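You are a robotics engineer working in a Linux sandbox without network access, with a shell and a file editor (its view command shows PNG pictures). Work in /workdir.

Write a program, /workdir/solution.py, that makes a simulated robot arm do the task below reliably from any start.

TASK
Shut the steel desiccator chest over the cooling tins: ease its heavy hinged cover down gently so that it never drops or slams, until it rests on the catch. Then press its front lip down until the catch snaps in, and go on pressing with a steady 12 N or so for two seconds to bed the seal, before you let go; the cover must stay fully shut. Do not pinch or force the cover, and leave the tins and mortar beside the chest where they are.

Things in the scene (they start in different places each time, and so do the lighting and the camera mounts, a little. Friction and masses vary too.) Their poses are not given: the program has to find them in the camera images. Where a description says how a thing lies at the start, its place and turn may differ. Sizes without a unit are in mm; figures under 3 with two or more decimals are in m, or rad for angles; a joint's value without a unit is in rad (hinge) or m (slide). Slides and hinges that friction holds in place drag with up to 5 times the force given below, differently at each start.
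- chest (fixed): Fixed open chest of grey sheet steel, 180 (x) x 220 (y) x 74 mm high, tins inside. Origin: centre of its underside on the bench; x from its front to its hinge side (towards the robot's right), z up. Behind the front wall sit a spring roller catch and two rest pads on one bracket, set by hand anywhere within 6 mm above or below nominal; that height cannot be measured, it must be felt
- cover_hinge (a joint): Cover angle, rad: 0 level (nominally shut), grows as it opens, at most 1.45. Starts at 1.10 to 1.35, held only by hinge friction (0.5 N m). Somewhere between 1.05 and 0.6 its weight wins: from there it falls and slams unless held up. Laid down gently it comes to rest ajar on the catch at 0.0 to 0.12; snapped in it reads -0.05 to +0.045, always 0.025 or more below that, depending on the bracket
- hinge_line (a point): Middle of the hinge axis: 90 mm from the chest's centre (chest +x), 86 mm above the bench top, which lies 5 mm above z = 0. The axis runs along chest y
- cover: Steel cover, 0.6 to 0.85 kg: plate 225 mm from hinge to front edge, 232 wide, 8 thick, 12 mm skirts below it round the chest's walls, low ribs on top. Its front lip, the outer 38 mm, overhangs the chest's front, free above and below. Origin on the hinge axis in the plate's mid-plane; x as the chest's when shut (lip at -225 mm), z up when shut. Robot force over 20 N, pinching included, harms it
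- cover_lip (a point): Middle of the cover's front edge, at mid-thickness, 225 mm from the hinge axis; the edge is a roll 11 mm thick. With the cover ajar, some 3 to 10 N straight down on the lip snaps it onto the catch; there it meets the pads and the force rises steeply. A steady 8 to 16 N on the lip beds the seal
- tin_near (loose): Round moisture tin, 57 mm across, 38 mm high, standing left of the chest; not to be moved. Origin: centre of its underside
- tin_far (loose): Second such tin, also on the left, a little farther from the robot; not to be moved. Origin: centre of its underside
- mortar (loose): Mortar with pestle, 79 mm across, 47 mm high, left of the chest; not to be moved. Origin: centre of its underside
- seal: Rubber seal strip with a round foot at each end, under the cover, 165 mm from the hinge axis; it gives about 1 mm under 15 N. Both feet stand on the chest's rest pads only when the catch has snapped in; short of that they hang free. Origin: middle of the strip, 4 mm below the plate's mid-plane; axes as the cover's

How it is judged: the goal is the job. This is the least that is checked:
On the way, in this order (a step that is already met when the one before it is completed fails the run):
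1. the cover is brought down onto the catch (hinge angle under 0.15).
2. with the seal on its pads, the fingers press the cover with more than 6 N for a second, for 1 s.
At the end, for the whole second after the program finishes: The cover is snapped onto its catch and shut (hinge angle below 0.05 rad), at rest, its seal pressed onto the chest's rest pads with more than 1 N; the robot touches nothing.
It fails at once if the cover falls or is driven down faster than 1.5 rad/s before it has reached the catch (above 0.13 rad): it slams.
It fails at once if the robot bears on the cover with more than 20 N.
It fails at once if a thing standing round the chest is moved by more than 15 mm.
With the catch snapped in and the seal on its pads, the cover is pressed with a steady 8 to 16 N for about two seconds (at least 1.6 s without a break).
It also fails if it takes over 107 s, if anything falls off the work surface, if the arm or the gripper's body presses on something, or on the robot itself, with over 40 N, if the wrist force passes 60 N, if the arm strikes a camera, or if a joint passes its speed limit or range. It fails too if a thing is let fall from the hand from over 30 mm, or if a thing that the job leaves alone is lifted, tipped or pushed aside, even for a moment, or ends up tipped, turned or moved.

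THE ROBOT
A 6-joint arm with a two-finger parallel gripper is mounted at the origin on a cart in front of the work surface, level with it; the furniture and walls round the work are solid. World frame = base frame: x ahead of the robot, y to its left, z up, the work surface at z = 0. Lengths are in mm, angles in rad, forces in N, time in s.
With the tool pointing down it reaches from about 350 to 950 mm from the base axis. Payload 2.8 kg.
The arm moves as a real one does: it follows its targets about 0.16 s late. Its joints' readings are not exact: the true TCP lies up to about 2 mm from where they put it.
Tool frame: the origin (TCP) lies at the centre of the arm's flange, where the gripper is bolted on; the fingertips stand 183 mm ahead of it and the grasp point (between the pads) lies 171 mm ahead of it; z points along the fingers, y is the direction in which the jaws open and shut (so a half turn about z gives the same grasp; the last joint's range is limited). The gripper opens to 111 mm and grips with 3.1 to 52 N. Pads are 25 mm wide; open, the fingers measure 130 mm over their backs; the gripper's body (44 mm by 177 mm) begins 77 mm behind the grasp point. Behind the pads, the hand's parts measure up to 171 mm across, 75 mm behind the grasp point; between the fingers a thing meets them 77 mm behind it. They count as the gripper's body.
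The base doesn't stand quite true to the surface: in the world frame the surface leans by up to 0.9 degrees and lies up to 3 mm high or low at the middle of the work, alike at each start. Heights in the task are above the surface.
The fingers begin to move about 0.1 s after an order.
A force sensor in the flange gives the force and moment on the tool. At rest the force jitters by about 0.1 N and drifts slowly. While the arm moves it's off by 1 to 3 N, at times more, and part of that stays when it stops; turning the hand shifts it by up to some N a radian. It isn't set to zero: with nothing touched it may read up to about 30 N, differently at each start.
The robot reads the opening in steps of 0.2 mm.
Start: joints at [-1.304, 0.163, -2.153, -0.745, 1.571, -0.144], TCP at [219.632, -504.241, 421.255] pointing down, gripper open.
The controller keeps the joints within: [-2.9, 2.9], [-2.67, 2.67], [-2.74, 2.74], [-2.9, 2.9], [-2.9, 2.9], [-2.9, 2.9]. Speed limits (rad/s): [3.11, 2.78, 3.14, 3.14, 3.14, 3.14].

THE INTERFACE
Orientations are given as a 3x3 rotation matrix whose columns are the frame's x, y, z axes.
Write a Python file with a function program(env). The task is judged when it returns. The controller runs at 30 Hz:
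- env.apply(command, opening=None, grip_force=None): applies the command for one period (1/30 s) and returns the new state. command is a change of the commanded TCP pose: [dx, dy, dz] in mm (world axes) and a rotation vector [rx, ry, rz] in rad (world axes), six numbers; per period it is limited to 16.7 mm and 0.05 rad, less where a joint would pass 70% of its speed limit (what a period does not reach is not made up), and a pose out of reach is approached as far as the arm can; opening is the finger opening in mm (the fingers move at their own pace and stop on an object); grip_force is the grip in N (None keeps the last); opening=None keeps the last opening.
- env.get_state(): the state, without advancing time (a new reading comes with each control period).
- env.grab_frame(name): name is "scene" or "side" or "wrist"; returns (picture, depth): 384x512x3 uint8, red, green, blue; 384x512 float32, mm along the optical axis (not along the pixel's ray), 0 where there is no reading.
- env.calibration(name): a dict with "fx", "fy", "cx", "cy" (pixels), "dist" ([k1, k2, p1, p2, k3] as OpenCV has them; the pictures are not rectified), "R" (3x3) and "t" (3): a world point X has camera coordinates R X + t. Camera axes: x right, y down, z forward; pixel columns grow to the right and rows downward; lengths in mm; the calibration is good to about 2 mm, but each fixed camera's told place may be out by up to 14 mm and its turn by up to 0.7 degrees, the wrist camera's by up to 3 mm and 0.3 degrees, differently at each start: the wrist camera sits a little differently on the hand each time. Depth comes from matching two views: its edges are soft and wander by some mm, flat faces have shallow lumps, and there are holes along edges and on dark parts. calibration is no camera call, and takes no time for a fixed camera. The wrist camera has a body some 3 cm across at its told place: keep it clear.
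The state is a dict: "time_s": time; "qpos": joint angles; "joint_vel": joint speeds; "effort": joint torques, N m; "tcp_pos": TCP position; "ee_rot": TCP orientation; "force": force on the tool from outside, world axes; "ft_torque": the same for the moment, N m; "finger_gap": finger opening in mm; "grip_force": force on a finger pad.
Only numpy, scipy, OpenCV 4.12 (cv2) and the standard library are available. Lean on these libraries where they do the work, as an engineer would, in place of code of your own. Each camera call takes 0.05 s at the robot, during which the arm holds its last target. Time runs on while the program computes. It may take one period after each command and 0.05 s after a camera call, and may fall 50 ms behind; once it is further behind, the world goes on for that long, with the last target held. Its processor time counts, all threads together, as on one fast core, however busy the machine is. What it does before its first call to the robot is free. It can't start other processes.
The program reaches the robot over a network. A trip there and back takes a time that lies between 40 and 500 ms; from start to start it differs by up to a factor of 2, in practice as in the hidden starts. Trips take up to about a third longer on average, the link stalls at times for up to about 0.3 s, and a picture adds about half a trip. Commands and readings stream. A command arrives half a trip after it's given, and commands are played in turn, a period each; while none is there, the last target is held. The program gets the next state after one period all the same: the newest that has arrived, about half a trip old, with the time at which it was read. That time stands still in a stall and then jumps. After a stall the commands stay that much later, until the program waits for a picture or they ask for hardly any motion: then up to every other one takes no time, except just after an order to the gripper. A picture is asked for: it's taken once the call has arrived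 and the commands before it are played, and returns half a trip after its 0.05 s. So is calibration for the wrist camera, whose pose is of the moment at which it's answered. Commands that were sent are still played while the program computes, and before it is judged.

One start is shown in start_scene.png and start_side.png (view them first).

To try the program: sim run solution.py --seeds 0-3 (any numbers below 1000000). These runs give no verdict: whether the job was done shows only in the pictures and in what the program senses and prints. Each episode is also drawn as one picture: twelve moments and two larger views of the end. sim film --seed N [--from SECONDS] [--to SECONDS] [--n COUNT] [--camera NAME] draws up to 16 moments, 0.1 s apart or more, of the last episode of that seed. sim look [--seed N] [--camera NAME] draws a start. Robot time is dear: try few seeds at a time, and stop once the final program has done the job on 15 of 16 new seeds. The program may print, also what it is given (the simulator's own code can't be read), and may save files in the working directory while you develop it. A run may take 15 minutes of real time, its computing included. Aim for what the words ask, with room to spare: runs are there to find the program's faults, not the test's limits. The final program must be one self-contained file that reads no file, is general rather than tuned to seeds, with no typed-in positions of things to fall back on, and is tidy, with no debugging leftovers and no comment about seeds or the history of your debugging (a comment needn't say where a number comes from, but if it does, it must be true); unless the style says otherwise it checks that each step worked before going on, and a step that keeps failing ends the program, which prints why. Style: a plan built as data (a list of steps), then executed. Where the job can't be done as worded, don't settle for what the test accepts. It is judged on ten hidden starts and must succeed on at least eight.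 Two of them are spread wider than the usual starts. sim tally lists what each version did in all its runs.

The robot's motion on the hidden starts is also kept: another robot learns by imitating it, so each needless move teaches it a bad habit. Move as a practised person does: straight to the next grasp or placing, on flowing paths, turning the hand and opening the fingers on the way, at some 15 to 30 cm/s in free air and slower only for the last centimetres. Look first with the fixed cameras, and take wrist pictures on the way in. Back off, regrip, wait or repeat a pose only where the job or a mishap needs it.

View /workdir/start_scene.png

View /workdir/start_side.png

```bash
cd /workdir; ls -la; sim --help; sim run --help; sim look --help; sim film --help; nproc
```

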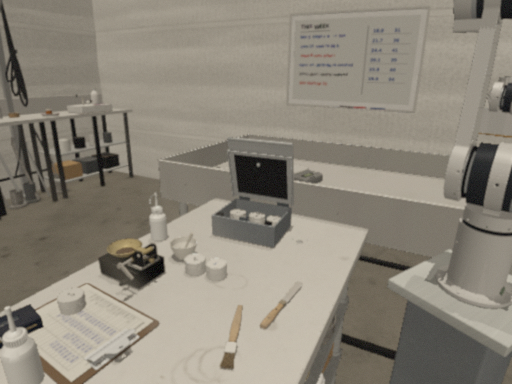

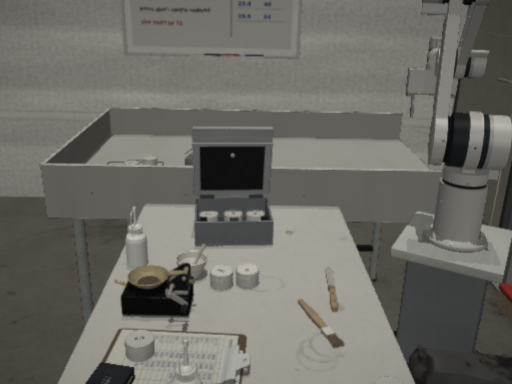

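```text
total 492
drwxr-xr-x  3 agent agent   4096 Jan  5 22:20 .
drwxr-xr-x 23 root  root    4096 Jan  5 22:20 ..
drwxr-xr-x  2 agent agent   4096 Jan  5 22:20 pics
-rw-r--r--  1 agent agent 287272 Jan  1  1970 start_scene.png
-rw-r--r--  1 agent agent 199056 Jan  1  1970 start_side.png
usage: sim [-h] {run,look,film,tally} ...

positional arguments:
  {run,look,film,tally}

options:
  -h, --help            show this help message and exit
usage: sim run [-h] [--seeds SEEDS] [--film] program

positional arguments:
  program

options:
  -h, --help     show this help message and exit
  --seeds SEEDS
  --film
usage: sim look [-h] [--seed SEED] [--camera CAMERA]

options:
  -h, --help       show this help message and exit
  --seed SEED
  --camera CAMERA
usage: sim film [-h] [--seed SEED] [--from START] [--to STOP] [--n N]
                [--camera CAMERA]

options:
  -h, --help       show this help message and exit
  --seed SEED
  --from START
  --to STOP
  --n N
  --camera CAMERA
4
```

```bash
cd /workdir; mkdir -p data; cat > cap.py <<'E'
import numpy as np, pickle, os, time
def program(env):
    d={}
    s=env.get_state(); print(s)
    for n in ("scene","side","wrist"):
        d[n]=(env.grab_frame(n),env.calibration(n)); print(n,env.get_state()['time_s'],d[n][1])
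    d['s']=s
    k="%d"%(abs(d['scene'][1]['t'][0])*1000)
    print(k)
    pickle.dump(d,open('data/cap_%s.pkl'%k,'wb'))
E
sim run cap.py --seeds 0-5; ls data pics; python3 -c "import matplotlib; print(1)"
```

```text
seed 0: ran (3.2 s)
  peaks (forces smoothed over 0.04 s; joint_speed as a share of its limit): {'wrist_N': 0.02, 'joint_speed': 0.0}
  printed:
    {'time_s': 0.0, 'qpos': array([-1.3043979 ,  0.16307898, -2.15382843, -0.7444917 ,  1.57080039,
           -0.14440357]), 'joint_vel': array([ 0.00057612, -0.00042096, -0.00090843,  0.0001934 , -0.00080651,
            0.00015116]), 'effort': array([-1.02625102e-01, -2.26575853e+01,  1.66621092e+01, -4.39841305e+00,
           -6.70889184e-03,  1.15541481e-02]), 'tcp_pos': array([ 219.59161069, -504.08750703,  420.6373425 ]), 'ee_rot': array([[ 3.99344383e-01, -9.16800897e-01, -4.22396185e-04],
           [-9.16799595e-01, -3.99344536e-01,  1.56333524e-03],
           [-1.60194876e-03, -2.37056495e-04, -9.99998689e-01]]), 'force': array([  3.66168469,   6.68119114, -11.16824912]), 'ft_torque': array([ 0.21399282, -0.01743336,  0.06040223]), 'grip_force': 0.0, 'finger_gap': 110.88}
    scene 0.3583 {'fx': 331.2286214685162, 'fy': 331.2286214685162, 'cx': 256.4795617917908, 'cy': 189.27293646942496, 'dist': array([-0.05095326,  0.        ,  0.        ,  0.        ,  0.        ]), 'R': array([[-0.57921287, -0.81444751, -0.03446306],
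           [-0.23012598,  0.20392404, -0.95155505],
           [ 0.78201949, -0.54322209, -0.30554096]]), 't': array([555.57198132, 208.53127184, 850.02288275])}
    side 0.875 {'fx': 521.8615301597522, 'fy': 521.8615301597522, 'cx': 260.170589207033, 'cy': 188.11156011550975, 'dist': array([0.0077219, 0.       , 0.       , 0.       , 0.       ]), 'R': array([[-0.88120949, -0.47244988, -0.01615371],
           [-0.14592042,  0.30435441, -0.9413159 ],
           [ 0.44964104, -0.82713935, -0.33714008]]), 't': array([ 583.41860454,  123.59486365, 1579.24659988])}
    wrist 1.6917 {'fx': 411.3704520649188, 'fy': 411.3704520649188, 'cx': 252.19162505361936, 'cy': 185.76650300495115, 'dist': array([-0.14383803,  0.        ,  0.        ,  0.        ,  0.        ]), 'R': array([[-0.91691047, -0.39909061,  0.00136656],
           [-0.38759518,  0.89130528,  0.23525493],
           [-0.09510605,  0.21517803, -0.97193274]]), 't': array([  7.41508257, 502.74671918, 533.85471139])}
    555571
seed 1: ran (3.59 s)
  peaks (forces smoothed over 0.04 s; joint_speed as a share of its limit): {'wrist_N': 0.02, 'joint_speed': 0.0}
  printed:
    {'time_s': 0.0, 'qpos': array([-1.30439621,  0.16308054, -2.1538308 , -0.74449339,  1.57080087,
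           -0.14439908]), 'joint_vel': array([-0.00018573,  0.00011609, -0.00074594,  0.00060607,  0.00131348,
            0.00111244]), 'effort': array([ -0.09636819, -22.69542082,  16.67638964,  -4.39412814,
             0.02517492,   0.02688186]), 'tcp_pos': array([ 219.59238141, -504.08673819,  420.63574019]), 'ee_rot': array([[ 3.99341826e-01, -9.16802011e-01, -4.22524006e-04],
           [-9.16800705e-01, -3.99341978e-01,  1.56561232e-03],
           [-1.60408810e-03, -2.37844175e-04, -9.99998685e-01]]), 'force': array([ 0.8964295 , -6.62360175, -2.88674337]), 'ft_torque': array([0.02034994, 0.00543406, 0.00396357]), 'grip_force': 0.0, 'finger_gap': 110.88}
    scene 0.4083 {'fx': 331.2286214685162, 'fy': 331.2286214685162, 'cx': 256.4795617917908, 'cy': 189.27293646942496, 'dist': array([-0.05095326,  0.        ,  0.        ,  0.        ,  0.        ]), 'R': array([[-0.54692576, -0.83706186, -0.01412984],
           [-0.24745301,  0.1777604 , -0.9524538 ],
           [ 0.79977448, -0.51742505, -0.30435522]]), 't': array([603.1439695 , 223.2225347 , 825.75178852])}
    side 1.0667 {'fx': 521.8615301597522, 'fy': 521.8615301597522, 'cx': 260.170589207033, 'cy': 188.11156011550975, 'dist': array([0.0077219, 0.       , 0.       , 0.       , 0.       ]), 'R': array([[-0.89025832, -0.45536286, -0.00920839],
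           [-0.15248766,  0.31705066, -0.93606965],
           [ 0.42917088, -0.83193962, -0.3516942 ]]), 't': array([ 568.70043167,  123.47401228, 1596.89019275])}
    wrist 2.1 {'fx': 411.3704520649188, 'fy': 411.3704520649188, 'cx': 252.19162505361936, 'cy': 185.76650300495115, 'dist': array([-0.14383803,  0.        ,  0.        ,  0.        ,  0.        ]), 'R': array([[-0.91691047, -0.39909061,  0.00136655],
           [-0.38759515,  0.89130521,  0.23525522],
           [-0.09510617,  0.21517831, -0.97193267]]), 't': array([  7.41483107, 502.74610662, 533.85640934])}
    603143
seed 2: ran (4.12 s)
  peaks (forces smoothed over 0.04 s; joint_speed as a share of its limit): {'wrist_N': 0.02, 'joint_speed': 0.0}
  printed:
    {'time_s': 0.0, 'qpos': array([-1.30439392,  0.16308059, -2.15382971, -0.74449186,  1.57079903,
           -0.14439772]), 'joint_vel': array([-0.00032311, -0.00057176,  0.00089543,  0.00104941,  0.00077966,
           -0.00065892]), 'effort': array([-1.02521450e-01, -2.27208543e+01,  1.66609816e+01, -4.39898824e+00,
           -4.09080328e-03, -2.07710243e-02]), 'tcp_pos': array([ 219.59350881, -504.08649722,  420.63589313]), 'ee_rot': array([[ 3.99342670e-01, -9.16801642e-01, -4.24437809e-04],
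           [-9.16800336e-01, -3.99342826e-01,  1.56560532e-03],
           [-1.60484572e-03, -2.36088284e-04, -9.99998684e-01]]), 'force': array([-0.27696253, -2.31498451, -9.65194623]), 'ft_torque': array([ 0.06369817, -0.14231865,  0.03321903]), 'grip_force': 0.0, 'finger_gap': 110.88}
    scene 0.5417 {'fx': 331.2286214685162, 'fy': 331.2286214685162, 'cx': 256.4795617917908, 'cy': 189.27293646942496, 'dist': array([-0.05095326,  0.        ,  0.        ,  0.        ,  0.        ]), 'R': array([[-0.55857453, -0.82940665, -0.00889399],
           [-0.25484168,  0.18181072, -0.94973711],
           [ 0.7893353 , -0.5282324 , -0.31292222]]), 't': array([563.55749076, 217.31960156, 851.79675202])}
    side 1.3 {'fx': 521.8615301597522, 'fy': 521.8615301597522, 'cx': 260.170589207033, 'cy': 188.11156011550975, 'dist': array([0.0077219, 0.       , 0.       , 0.       , 0.       ]), 'R': array([[-0.87786299, -0.47763304, -0.03497502],
           [-0.13485074,  0.31660157, -0.93892424],
           [ 0.45953439, -0.81953043, -0.34234197]]), 't': array([ 628.99013876,  126.70085619, 1571.52371157])}
    wrist 2.575 {'fx': 411.3704520649188, 'fy': 411.3704520649188, 'cx': 252.19162505361936, 'cy': 185.76650300495115, 'dist': array([-0.14383803,  0.        ,  0.        ,  0.        ,  0.        ]), 'R': array([[-0.91691049, -0.39909058,  0.00136653],
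           [-0.38759514,  0.89130526,  0.23525507],
           [-0.09510607,  0.21517818, -0.97193271]]), 't': array([  7.41211272, 502.74324046, 533.85890276])}
    563557
seed 3: ran (3.88 s)
  peaks (forces smoothed over 0.04 s; joint_speed as a share of its limit): {'wrist_N': 0.02, 'joint_speed': 0.0}
  printed:
    {'time_s': 0.0, 'qpos': array([-1.30439557,  0.16308029, -2.1538314 , -0.74449205,  1.57080315,
           -0.14439998]), 'joint_vel': array([-0.00050455,  0.00047233,  0.00031541,  0.00126872, -0.00010553,
           -0.00040021]), 'effort': array([-1.26670569e-01, -2.27635850e+01,  1.66544814e+01, -4.36661786e+00,
            9.52468465e-03, -4.12483478e-03]), 'tcp_pos': array([ 219.59273984, -504.08630841,  420.6352944 ]), 'ee_rot': array([[ 3.99343229e-01, -9.16801401e-01, -4.20769413e-04],
           [-9.16800092e-01, -3.99343378e-01,  1.56784564e-03],
           [-1.60543456e-03, -2.40347104e-04, -9.99998682e-01]]), 'force': array([3.23085184, 0.161454  , 0.64245036]), 'ft_torque': array([-0.00813493, -0.0415507 ,  0.03026394]), 'grip_force': 0.0, 'finger_gap': 110.88}
    scene 0.5 {'fx': 331.2286214685162, 'fy': 331.2286214685162, 'cx': 256.4795617917908, 'cy': 189.27293646942496, 'dist': array([-0.05095326,  0.        ,  0.        ,  0.        ,  0.        ]), 'R': array([[-0.54043767, -0.84117044,  0.01895839],
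           [-0.25973039,  0.14535569, -0.95467893],
           [ 0.80029198, -0.52086853, -0.29703321]]), 't': array([583.84388686, 256.11957664, 839.81325295])}
    side 1.175 {'fx': 521.8615301597522, 'fy': 521.8615301597522, 'cx': 260.170589207033, 'cy': 188.11156011550975, 'dist': array([0.0077219, 0.       , 0.       , 0.       , 0.       ]), 'R': array([[-0.86721665, -0.49735542,  0.02393457],
           [-0.18882277,  0.28400341, -0.94004682],
           [ 0.46073989, -0.81974365, -0.34020451]]), 't': array([ 599.51275175,  162.6475656 , 1582.65273676])}
    wrist 2.3833 {'fx': 411.3704520649188, 'fy': 411.3704520649188, 'cx': 252.19162505361936, 'cy': 185.76650300495115, 'dist': array([-0.14383803,  0.        ,  0.        ,  0.        ,  0.        ]), 'R': array([[-0.91691037, -0.39909085,  0.00136638],
           [-0.38759544,  0.89130515,  0.23525497],
           [-0.09510597,  0.21517812, -0.97193273]]), 't': array([  7.41401089, 502.74557935, 533.85536124])}
    583843
seed 4: ran (3.67 s)
  peaks (forces smoothed over 0.04 s; joint_speed as a share of its limit): {'wrist_N': 0.02, 'joint_speed': 0.0}
  printed:
    {'time_s': 0.0, 'qpos': array([-1.30439581,  0.16308061, -2.15383019, -0.74449069,  1.57080122,
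           -0.14440009]), 'joint_vel': array([-9.51992520e-05,  1.82761687e-04, -1.18522173e-04,  1.60154229e-04,
           -3.96380892e-04,  4.13224244e-04]), 'effort': array([-1.07553333e-01, -2.27432412e+01,  1.66543522e+01, -4.38754618e+00,
           -2.98945293e-02, -1.57762162e-02]), 'tcp_pos': array([ 219.59261306, -504.08669538,  420.63540211]), 'ee_rot': array([[ 3.99343116e-01, -9.16801449e-01, -4.22751013e-04],
           [-9.16800140e-01, -3.99343269e-01,  1.56778503e-03],
           [-1.60617036e-03, -2.38505970e-04, -9.99998682e-01]]), 'force': array([-8.23869638, -0.84775761, -2.40086602]), 'ft_torque': array([-0.0390704 ,  0.22568747,  0.0645783 ]), 'grip_force': 0.0, 'finger_gap': 110.88}
    scene 0.45 {'fx': 331.2286214685162, 'fy': 331.2286214685162, 'cx': 256.4795617917908, 'cy': 189.27293646942496, 'dist': array([-0.05095326,  0.        ,  0.        ,  0.        ,  0.        ]), 'R': array([[-0.56109866, -0.82773844,  0.00416847],
           [-0.2716303 ,  0.17936819, -0.94553902],
           [ 0.7819113 , -0.53167296, -0.32548209]]), 't': array([582.94716286, 235.33245188, 863.88910971])}
    side 1.0833 {'fx': 521.8615301597522, 'fy': 521.8615301597522, 'cx': 260.170589207033, 'cy': 188.11156011550975, 'dist': array([0.0077219, 0.       , 0.       , 0.       , 0.       ]), 'R': array([[-0.87134633, -0.49020129,  0.02140715],
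           [-0.18483674,  0.28751245, -0.9397723 ],
           [ 0.45452277, -0.82282397, -0.34113013]]), 't': array([ 594.13982526,  165.57820297, 1583.81895263])}
    wrist 2.175 {'fx': 411.3704520649188, 'fy': 411.3704520649188, 'cx': 252.19162505361936, 'cy': 185.76650300495115, 'dist': array([-0.14383803,  0.        ,  0.        ,  0.        ,  0.        ]), 'R': array([[-0.91691042, -0.39909074,  0.00136654],
           [-0.38759532,  0.89130525,  0.23525481],
           [-0.09510602,  0.21517792, -0.97193277]]), 't': array([  7.41568703, 502.74718069, 533.85653594])}
    582947
seed 5: ran (4.16 s)
  peaks (forces smoothed over 0.04 s; joint_speed as a share of its limit): {'wrist_N': 0.02, 'joint_speed': 0.0}
  printed:
    {'time_s': 0.0, 'qpos': array([-1.30439544,  0.16307881, -2.15383063, -0.74449464,  1.57080155,
           -0.14440222]), 'joint_vel': array([ 0.00032457,  0.00108459, -0.00034227, -0.00033139,  0.00045165,
            0.00013384]), 'effort': array([-1.04699342e-01, -2.27961230e+01,  1.66254525e+01, -4.37424752e+00,
           -3.76385643e-02,  1.34458071e-02]), 'tcp_pos': array([ 219.59277238, -504.08646311,  420.63703441]), 'ee_rot': array([[ 3.99345407e-01, -9.16800452e-01, -4.21045248e-04],
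           [-9.16799151e-01, -3.99345558e-01,  1.56275526e-03],
           [-1.60087728e-03, -2.38065209e-04, -9.99998690e-01]]), 'force': array([ 1.38054617, -7.8044473 , -1.57964114]), 'ft_torque': array([-0.54115456, -0.05354014, -0.21549963]), 'grip_force': 0.0, 'finger_gap': 110.88}
    scene 0.575 {'fx': 331.2286214685162, 'fy': 331.2286214685162, 'cx': 256.4795617917908, 'cy': 189.27293646942496, 'dist': array([-0.05095326,  0.        ,  0.        ,  0.        ,  0.        ]), 'R': array([[-0.5474487 , -0.83673455, -0.01323701],
           [-0.21999531,  0.15916138, -0.96242907],
           [ 0.80740447, -0.52396847, -0.27121036]]), 't': array([607.46744661, 251.06486777, 832.31518391])}
    side 1.4083 {'fx': 521.8615301597522, 'fy': 521.8615301597522, 'cx': 260.170589207033, 'cy': 188.11156011550975, 'dist': array([0.0077219, 0.       , 0.       , 0.       , 0.       ]), 'R': array([[-0.88415704, -0.46627175, -0.0292741 ],
           [-0.13968187,  0.32362238, -0.93581918],
           [ 0.4458198 , -0.82332206, -0.35126272]]), 't': array([ 600.70214895,  110.55678505, 1570.56994132])}
    wrist 2.6083 {'fx': 411.3704520649188, 'fy': 411.3704520649188, 'cx': 252.19162505361936, 'cy': 185.76650300495115, 'dist': array([-0.14383803,  0.        ,  0.        ,  0.        ,  0.        ]), 'R': array([[-0.91691038, -0.39909082,  0.00136653],
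           [-0.38759538,  0.89130516,  0.23525503],
           [-0.09510612,  0.21517812, -0.97193271]]), 't': array([  7.41204019, 502.7434345 , 533.85770541])}
    607467
6 run
data:
cap_555571.pkl
cap_563557.pkl
cap_582947.pkl
cap_583843.pkl
cap_603143.pkl
cap_607467.pkl

pics:
Traceback (most recent call last):
  File "<string>", line 1, in <module>
    import matplotlib; print(1)
    ^^^^^^^^^^^^^^^^^
ModuleNotFoundError: No module named 'matplotlib'
```

```bash
cd /workdir; i=0; for k in 555571 603143 563557 583843 582947 607467; do mv data/cap_$k.pkl data/s$i.pkl; i=$((i+1)); done
cat > viz.py <<'E'
import numpy as np, cv2, pickle
def cloud(depth,c):
    v,u=np.nonzero(depth>0)
    K=np.array([[c['fx'],0,c['cx']],[0,c['fy'],c['cy']],[0,0,1]])
    n=cv2.undistortPoints(np.c_[u,v].astype(np.float32)[:,None],K,c['dist'])[:,0]
    z=depth[v,u]; P=np.c_[n*z[:,None],z]
    return (P-c['t'])@c['R'],v,u
def ortho(P,col,ax,ay,lo,hi,s,order):
    W=int((hi[0]-lo[0])*s);H=int((hi[1]-lo[1])*s)
    im=np.zeros((H,W,3),np.uint8)+np.uint8([60,0,0])
    for g in range(-2000,2000,100):
        cv2.line(im,(int((g-lo[0])*s),0),(int((g-lo[0])*s),H),(90,60,0));cv2.putText(im,str(g),(int((g-lo[0])*s),10),0,.35,(0,255,255))
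        cv2.line(im,(0,int((hi[1]-g)*s)),(W,int((hi[1]-g)*s)),(90,60,0));cv2.putText(im,str(g),(0,int((hi[1]-g)*s)),0,.35,(0,255,255))
    o=np.argsort(order);x=((P[o,ax]-lo[0])*s).astype(int);y=((hi[1]-P[o,ay])*s).astype(int)
    m=(x>=0)&(x<W)&(y>=0)&(y<H); im[y[m],x[m]]=col[o][m]
    return im
if __name__=="__main__":
    d=pickle.load(open('data/s0.pkl','rb'));rows=[];r2=[]
    for n in ('scene','side','wrist'):
        (im,dp),c=d[n]; print(n,-c['R'].T@c['t'])
        rows.append(np.vstack([im[...,::-1],cv2.applyColorMap(np.clip(dp/8,0,255).astype(np.uint8),cv2.COLORMAP_TURBO)]))
        if n!='wrist':
            P,v,u=cloud(dp,c);m=(P[:,0]>200)&(P[:,0]<1000)&(abs(P[:,1])<450)&(P[:,2]>-30);P=P[m]
            col=cv2.applyColorMap(np.clip(P[:,2]*.7+20,0,255).astype(np.uint8)[:,None],cv2.COLORMAP_TURBO)[:,0]
            r2.append(cv2.dilate(ortho(P,col,0,1,(200,-450),(1000,450),1,P[:,2]),np.ones((2,2))))
    cv2.imwrite('a.png',np.hstack(rows));cv2.imwrite('b.png',np.hstack(r2))
    s=d['s'];c=d['wrist'][1];print(s['ee_rot'].T@(-c['R'].T@c['t']-s['tcp_pos']),s['ee_rot'].T@c['R'].T)
E
python3 viz.py; sim look --seed 1 --camera side
```

View /workdir/a.png

View /workdir/b.png

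```text
scene [-294.95155221  871.71088391  477.29250538]
side [-177.94505089 1544.27641201  658.19351551]
wrist [ 252.43398383 -560.01532225  400.58709742]
[64.42213506 -7.77069667 19.94891237] [[-2.79128826e-04 -9.72309141e-01 -2.33698216e-01]
 [ 9.99998676e-01 -6.46056926e-04  1.49354413e-03]
 [-1.60316896e-03 -2.33697490e-01  9.72308034e-01]]
picture: /workdir/pics/look_1.png
```

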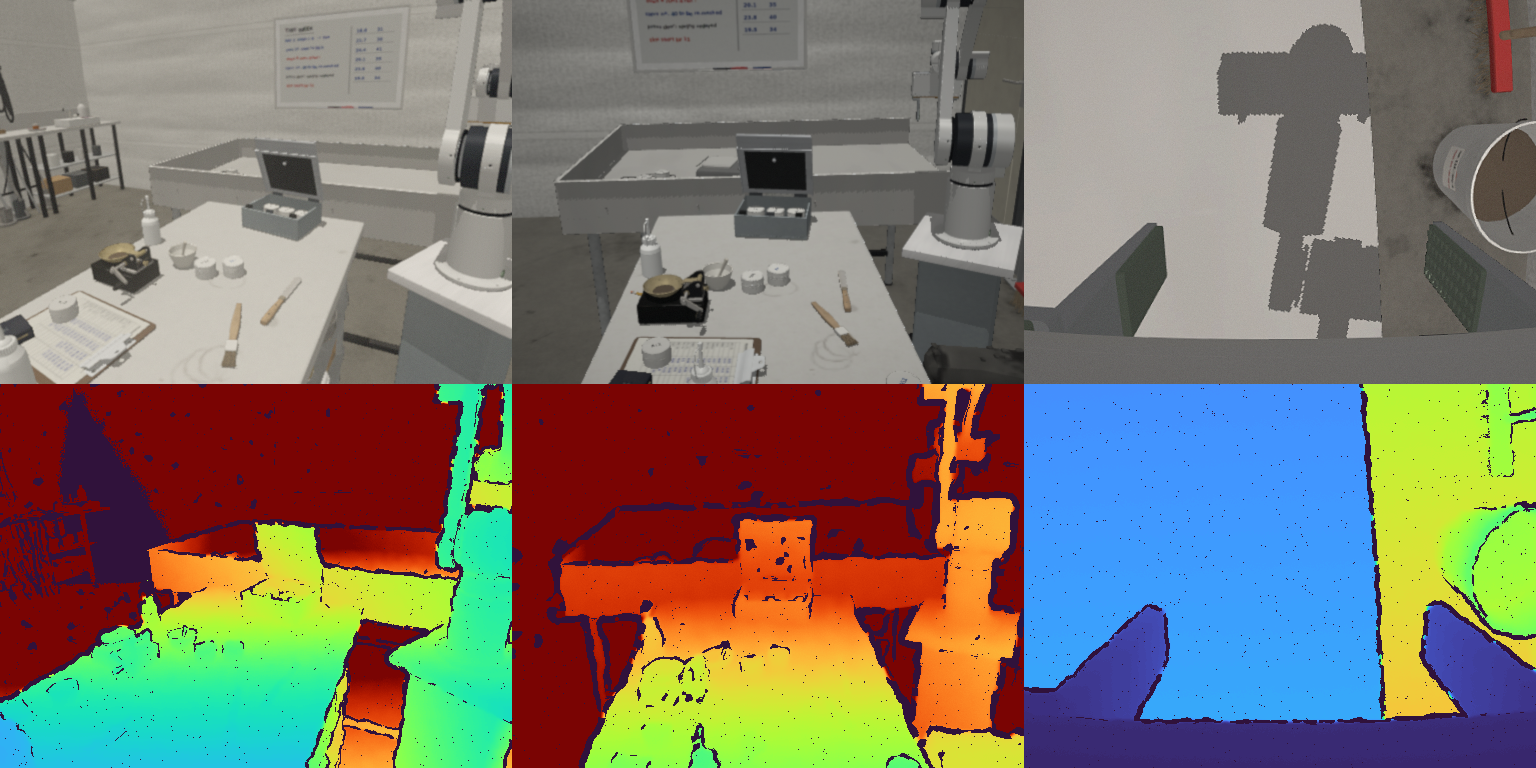

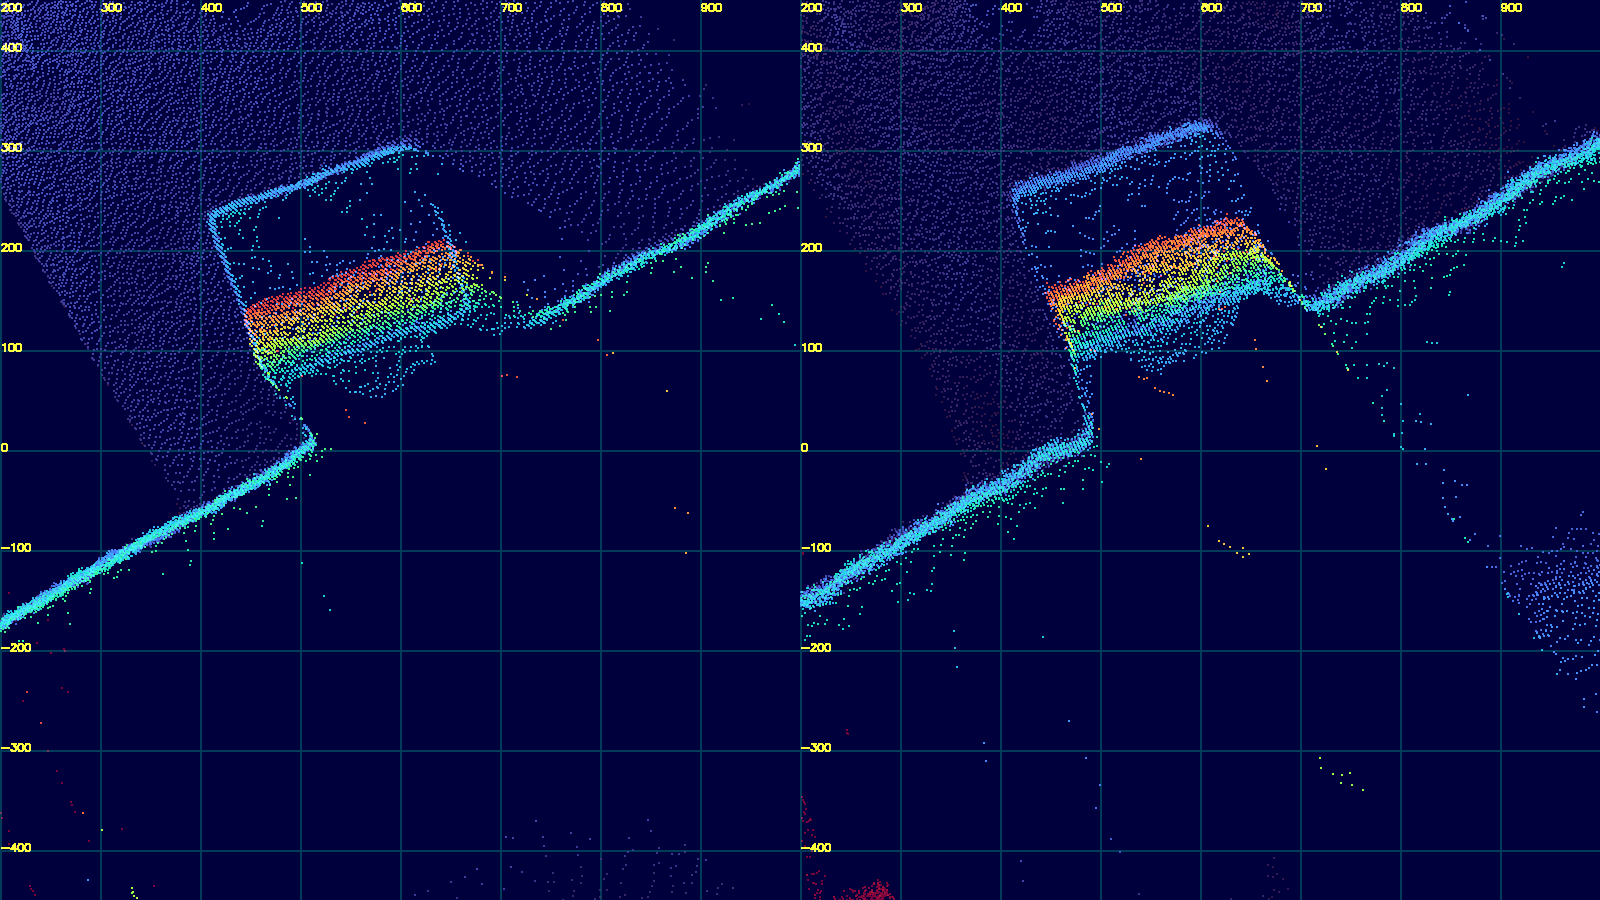

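```bash
cd /workdir; cat > v2.py <<'E'
from viz import *
r=[];cr=[]
for i in range(6):
    d=pickle.load(open(f'data/s{i}.pkl','rb'))
    (im,dp),c=d['scene']
    P,v,u=cloud(dp,c);m=(P[:,2]>-30);P=P[m]
    col=cv2.applyColorMap(np.clip(P[:,2]*.7+20,0,255).astype(np.uint8)[:,None],cv2.COLORMAP_TURBO)[:,0]
    r.append(ortho(P,col,0,1,(-100,-300),(1000,900),.55,P[:,2]))
    cr.append(np.vstack([cv2.resize(im[125:265,200:340,::-1],None,fx=4,fy=4,interpolation=cv2.INTER_CUBIC),cv2.resize(d['side'][0][0][115:255,180:320,::-1],None,fx=4,fy=4,interpolation=cv2.INTER_CUBIC)]))
cv2.imwrite('a.png',np.vstack([np.hstack(r[:3]),np.hstack(r[3:])]))
cv2.imwrite('b.png',np.hstack(cr[:3]))
E
python3 v2.py
```

View /workdir/a.png

View /workdir/b.png

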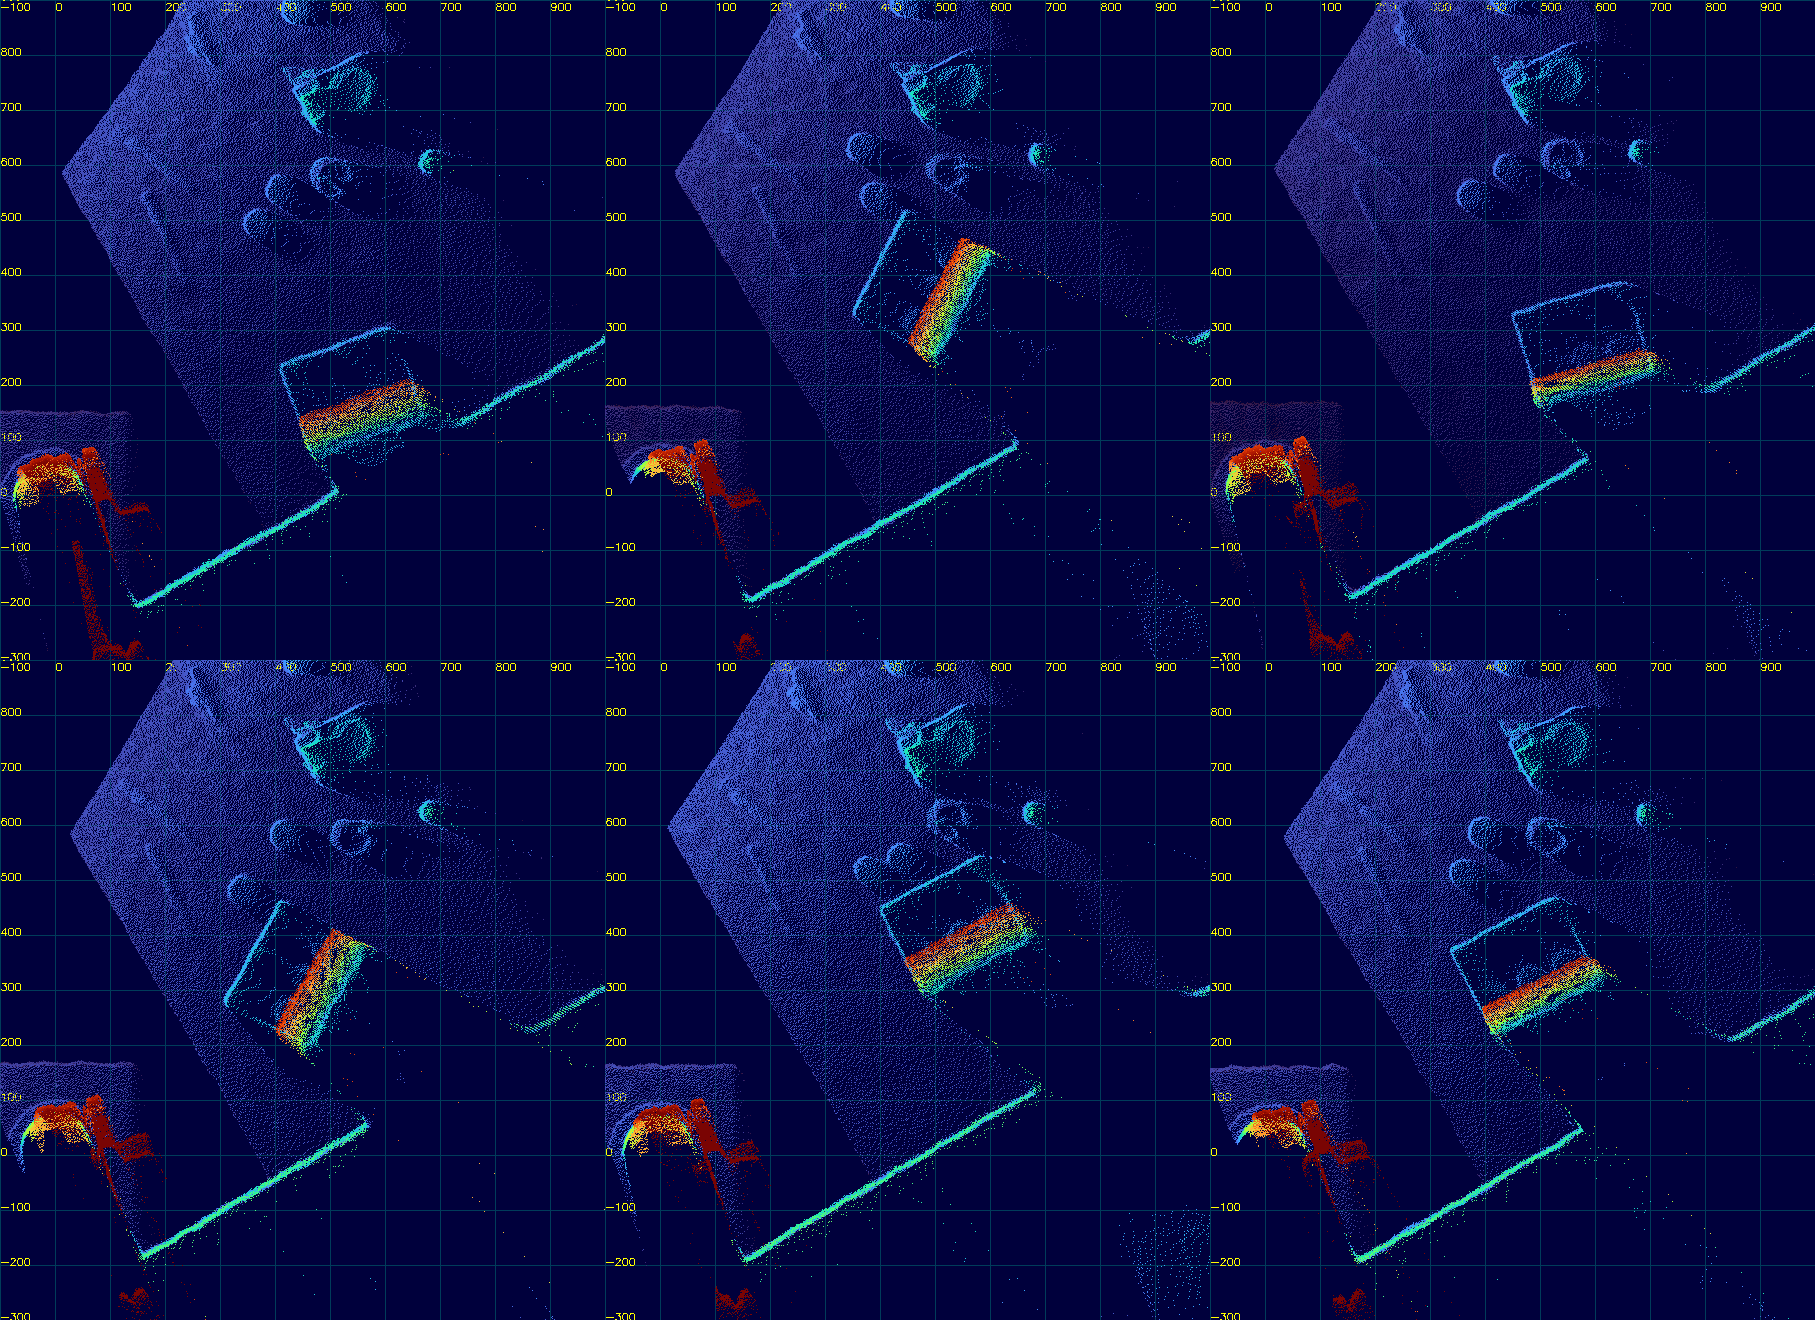

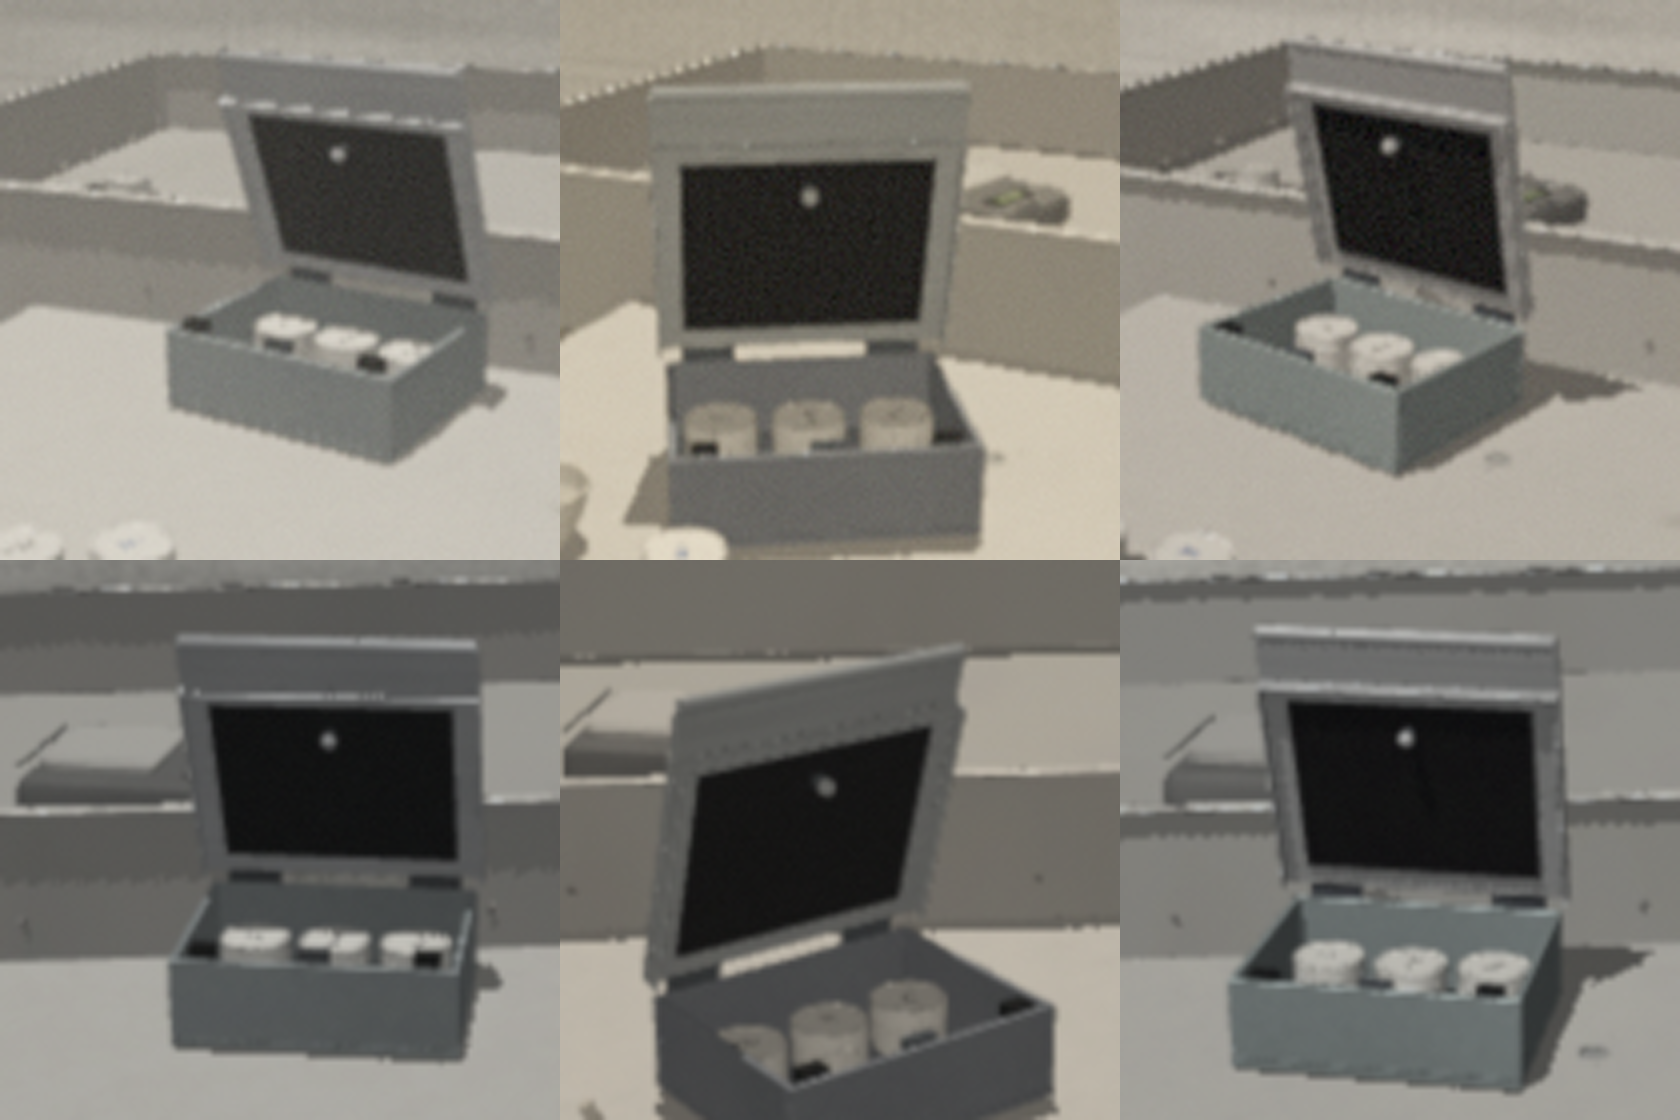

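```bash
cd /workdir; cat > ex1.py <<'E'
import numpy as np, cv2, pickle
from scipy import ndimage
from scipy.spatial.transform import Rotation as Rot
def cloud(depth,c):
    v,u=np.nonzero((depth>0)&(depth<2500))
    K=np.array([[c['fx'],0,c['cx']],[0,c['fy'],c['cy']],[0,0,1]])
    n=cv2.undistortPoints(np.c_[u,v].astype(np.float32)[:,None],K,c['dist'])[:,0]
    z=depth[v,u]; P=np.c_[n*z[:,None],z]
    return (P-c['t'])@c['R']
def coarse(P):
    r=np.hypot(P[:,0],P[:,1]);P=P[(r>250)&(r<1000)&(P[:,2]>175)&(P[:,2]<345)]
    ij=((P[:,:2]+1000)/12).astype(int);g=np.zeros((170,170),int);np.add.at(g,tuple(ij.T),1)
    lab,n=ndimage.label(g>=4,np.ones((3,3)));l=lab[tuple(ij.T)];out=[]
    for k in range(1,n+1):
        Q=P[l==k]
        if len(Q)<300: continue
        for _ in range(3):
            c=Q.mean(0);nn=np.linalg.svd(Q-c,full_matrices=False)[2][2];Q=Q[abs((Q-c)@nn)<15]
        nn*=np.sign(nn[2]);th=np.arccos(nn[2]);yaw=np.arctan2(nn[1],nn[0]);x=np.array([np.cos(yaw),np.sin(yaw),0]);y=np.array([-x[1],x[0],0])
        lo,hi=np.percentile((Q-c)@y,[1,99]);h=c+y*(lo+hi)/2+x*(c[2]-91)/np.tan(th);h[2]=91
        if abs(hi-lo-232)<40: out.append((h,yaw,th,hi-lo,len(Q)))
    return out
def program(env):
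    log=[];d={}
    for n in('scene','side'):
        d[n]=(env.grab_frame(n),env.calibration(n))
    h,yaw,th,_,_=coarse(cloud(d['scene'][0][1],d['scene'][1]))[0]
    s=env.get_state();cur=[s['tcp_pos'].copy(),Rot.from_matrix(s['ee_rot'])]
    x=np.array([np.cos(yaw),np.sin(yaw),0]);y=np.array([-x[1],x[0],0]);z=np.array([0,0,1.])
    lip=h+225*(-x*np.cos(th)+z*np.sin(th))
    def go(tip,phi,T):
        dz=x*np.cos(phi)-z*np.sin(phi);R=Rot.from_matrix(np.c_[y,np.cross(dz,y),dz]);p=tip-183*dz
        p0,R0=cur;rv=(R*R0.inv()).as_rotvec();N=int(T*30);t=np.linspace(0,1,N+1);u=np.diff(t*t*(3-2*t))
        for a in list(u)+[0]*12: log.append(env.apply(np.r_[(p-p0)*a,rv*a]))
        cur[:]=p,R
        print(np.round(log[-1]['tcp_pos']-p,2),np.round(log[-1]['qpos'],2),np.round(log[-1]['force'],1))
    def snap(k): d[k]=(env.grab_frame('wrist'),env.calibration('wrist'),env.get_state())
    go(np.array([480,-200,370.]),np.pi/2,2)
    go(lip+x*100+z*60,np.pi/2,2);snap('w0')
    go(lip+x*40+z*60,np.pi/2,.8);snap('w1')
    go(lip+50*(-x*np.cos(th)+z*np.sin(th)),th,1);snap('w2')
    env.apply(np.zeros(6),opening=30)
    go(lip-60*x+30*z,.87,1);snap('w3')
    d['log']=log;d['coarse']=h,yaw,th
    pickle.dump(d,open('data/ex_%d.pkl'%(abs(d['scene'][1]['t'][0])*1000),'wb'))
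E
python3 -c "
from ex1 import *
np.set_printoptions(precision=2,suppress=True)
for i in range(6):
    d=pickle.load(open(f'data/s{i}.pkl','rb'))
    for n in('scene','side'): print(i,n,[np.hstack(o) for o in coarse(cloud(d[n][0][1],d[n][1]))])
" && sim run ex1.py --seeds 2-4
```

```text
0 scene [array([ 571.23,  114.25,   91.  ,   -1.23,    1.24,  225.34, 1728.  ])]
0 side [array([ 567.55,  140.4 ,   91.  ,   -1.22,    1.23,  211.05, 1739.  ])]
1 scene [array([ 545.23,  345.71,   91.  ,   -0.48,    1.31,  218.41, 2726.  ])]
1 side [array([ 533.94,  339.12,   91.  ,   -0.45,    1.32,  222.4 , 2401.  ])]
2 scene [array([ 601.57,  204.52,   91.  ,   -1.3 ,    1.4 ,  227.48, 1564.  ])]
2 side [array([ 621.98,  196.88,   91.  ,   -1.31,    1.35,  217.44, 2184.  ])]
3 scene [array([ 507.06,  285.6 ,   91.  ,   -0.52,    1.26,  215.84, 2507.  ])]
3 side [array([ 506.  ,  275.69,   91.  ,   -0.53,    1.27,  219.5 , 2463.  ])]
4 scene [array([ 576.02,  345.21,   91.  ,   -1.09,    1.24,  223.6 , 2340.  ])]
4 side [array([ 578.97,  345.34,   91.  ,   -1.09,    1.27,  215.14, 2283.  ])]
5 scene [array([ 513.39,  273.36,   91.  ,   -1.1 ,    1.35,  222.41, 2503.  ])]
5 side [array([ 499.33,  276.3 ,   91.  ,   -1.09,    1.36,  210.24, 2578.  ])]
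seed 2: ran (16.76 s)
  peaks (forces smoothed over 0.04 s; joint_speed as a share of its limit): {'wrist_N': 1.09, 'joint_speed': 0.23}
  printed:
    [-23.27 -21.11  -8.23] [-0.61 -0.12 -2.03 -0.35  1.57 -0.77] [-0.8  0.2 -8.9]
    [-10.87 -27.4    0.09] [ 0.06  0.14 -1.73 -0.3   1.57 -0.21] [-0.9  0.3 -9.4]
    [  6.08 -19.52   0.2 ] [ 0.17  0.18 -1.68 -0.3   1.57 -0.1 ] [ -0.8   0.  -10. ]
    [  2.47 -10.1    0.96] [ 0.32  0.21 -1.68 -0.31  1.42  0.05] [ -1.7   0.8 -10. ]
    [ 12.84 -45.6   21.06] [ 0.5   0.3  -1.62 -0.22  1.07  0.26] [ -1.1   0.3 -10.6]
seed 3: ran (16.43 s)
  peaks (forces smoothed over 0.04 s; joint_speed as a share of its limit): {'wrist_N': 1.54, 'joint_speed': 0.3}
  printed:
    [-21.09 -21.58  -7.52] [-0.61 -0.11 -2.02 -0.35  1.57 -1.43] [-0.3 -0.3  0.6]
    [ -9.66 -52.21  -0.58] [ 0.25  0.03 -1.87 -0.32  1.57 -0.74] [-0.6 -0.1 -0.4]
    [12.65 -7.15  1.42] [ 0.39  0.05 -1.86 -0.34  1.57 -0.59] [ 0.5 -1.2  0.3]
    [16.83 -9.76  4.56] [ 0.58 -0.02 -2.06 -0.59  1.35 -0.42] [-0.3 -1.  -0.5]
    [ 22.54 -14.29  16.78] [ 0.79  0.02 -2.24 -0.86  0.99 -0.25] [ 0.8 -1.1 -1. ]
seed 4: ran (16.11 s)
  peaks (forces smoothed over 0.04 s; joint_speed as a share of its limit): {'wrist_N': 1.04, 'joint_speed': 0.24}
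  printed:
    [-32.19 -33.82 -14.69] [-0.64 -0.12 -2.05 -0.36  1.57 -0.93] [-0.4 -2.  -2.5]
    [-11.91 -44.44   1.63] [ 0.32  0.2  -1.69 -0.31  1.57 -0.16] [-1.4 -1.5 -2.5]
    [  6.7  -12.84   0.52] [ 0.45  0.28 -1.59 -0.3   1.57 -0.03] [-1.1 -1.9 -2.6]
    [ 11.87 -22.43   5.69] [ 0.62  0.33 -1.55 -0.27  1.32  0.14] [-1.6 -0.6 -0.8]
    [  5.22 -10.34   6.25] [ 0.81  0.46 -1.4  -0.05  0.95  0.4 ] [-1.6  0.9 -0.3]
seed 2 drawn, picture: /workdir/pics/film_9_2.png
seed 3 drawn, picture: /workdir/pics/film_9_3.png
seed 4 drawn, picture: /workdir/pics/film_9_4.png
3 run
```

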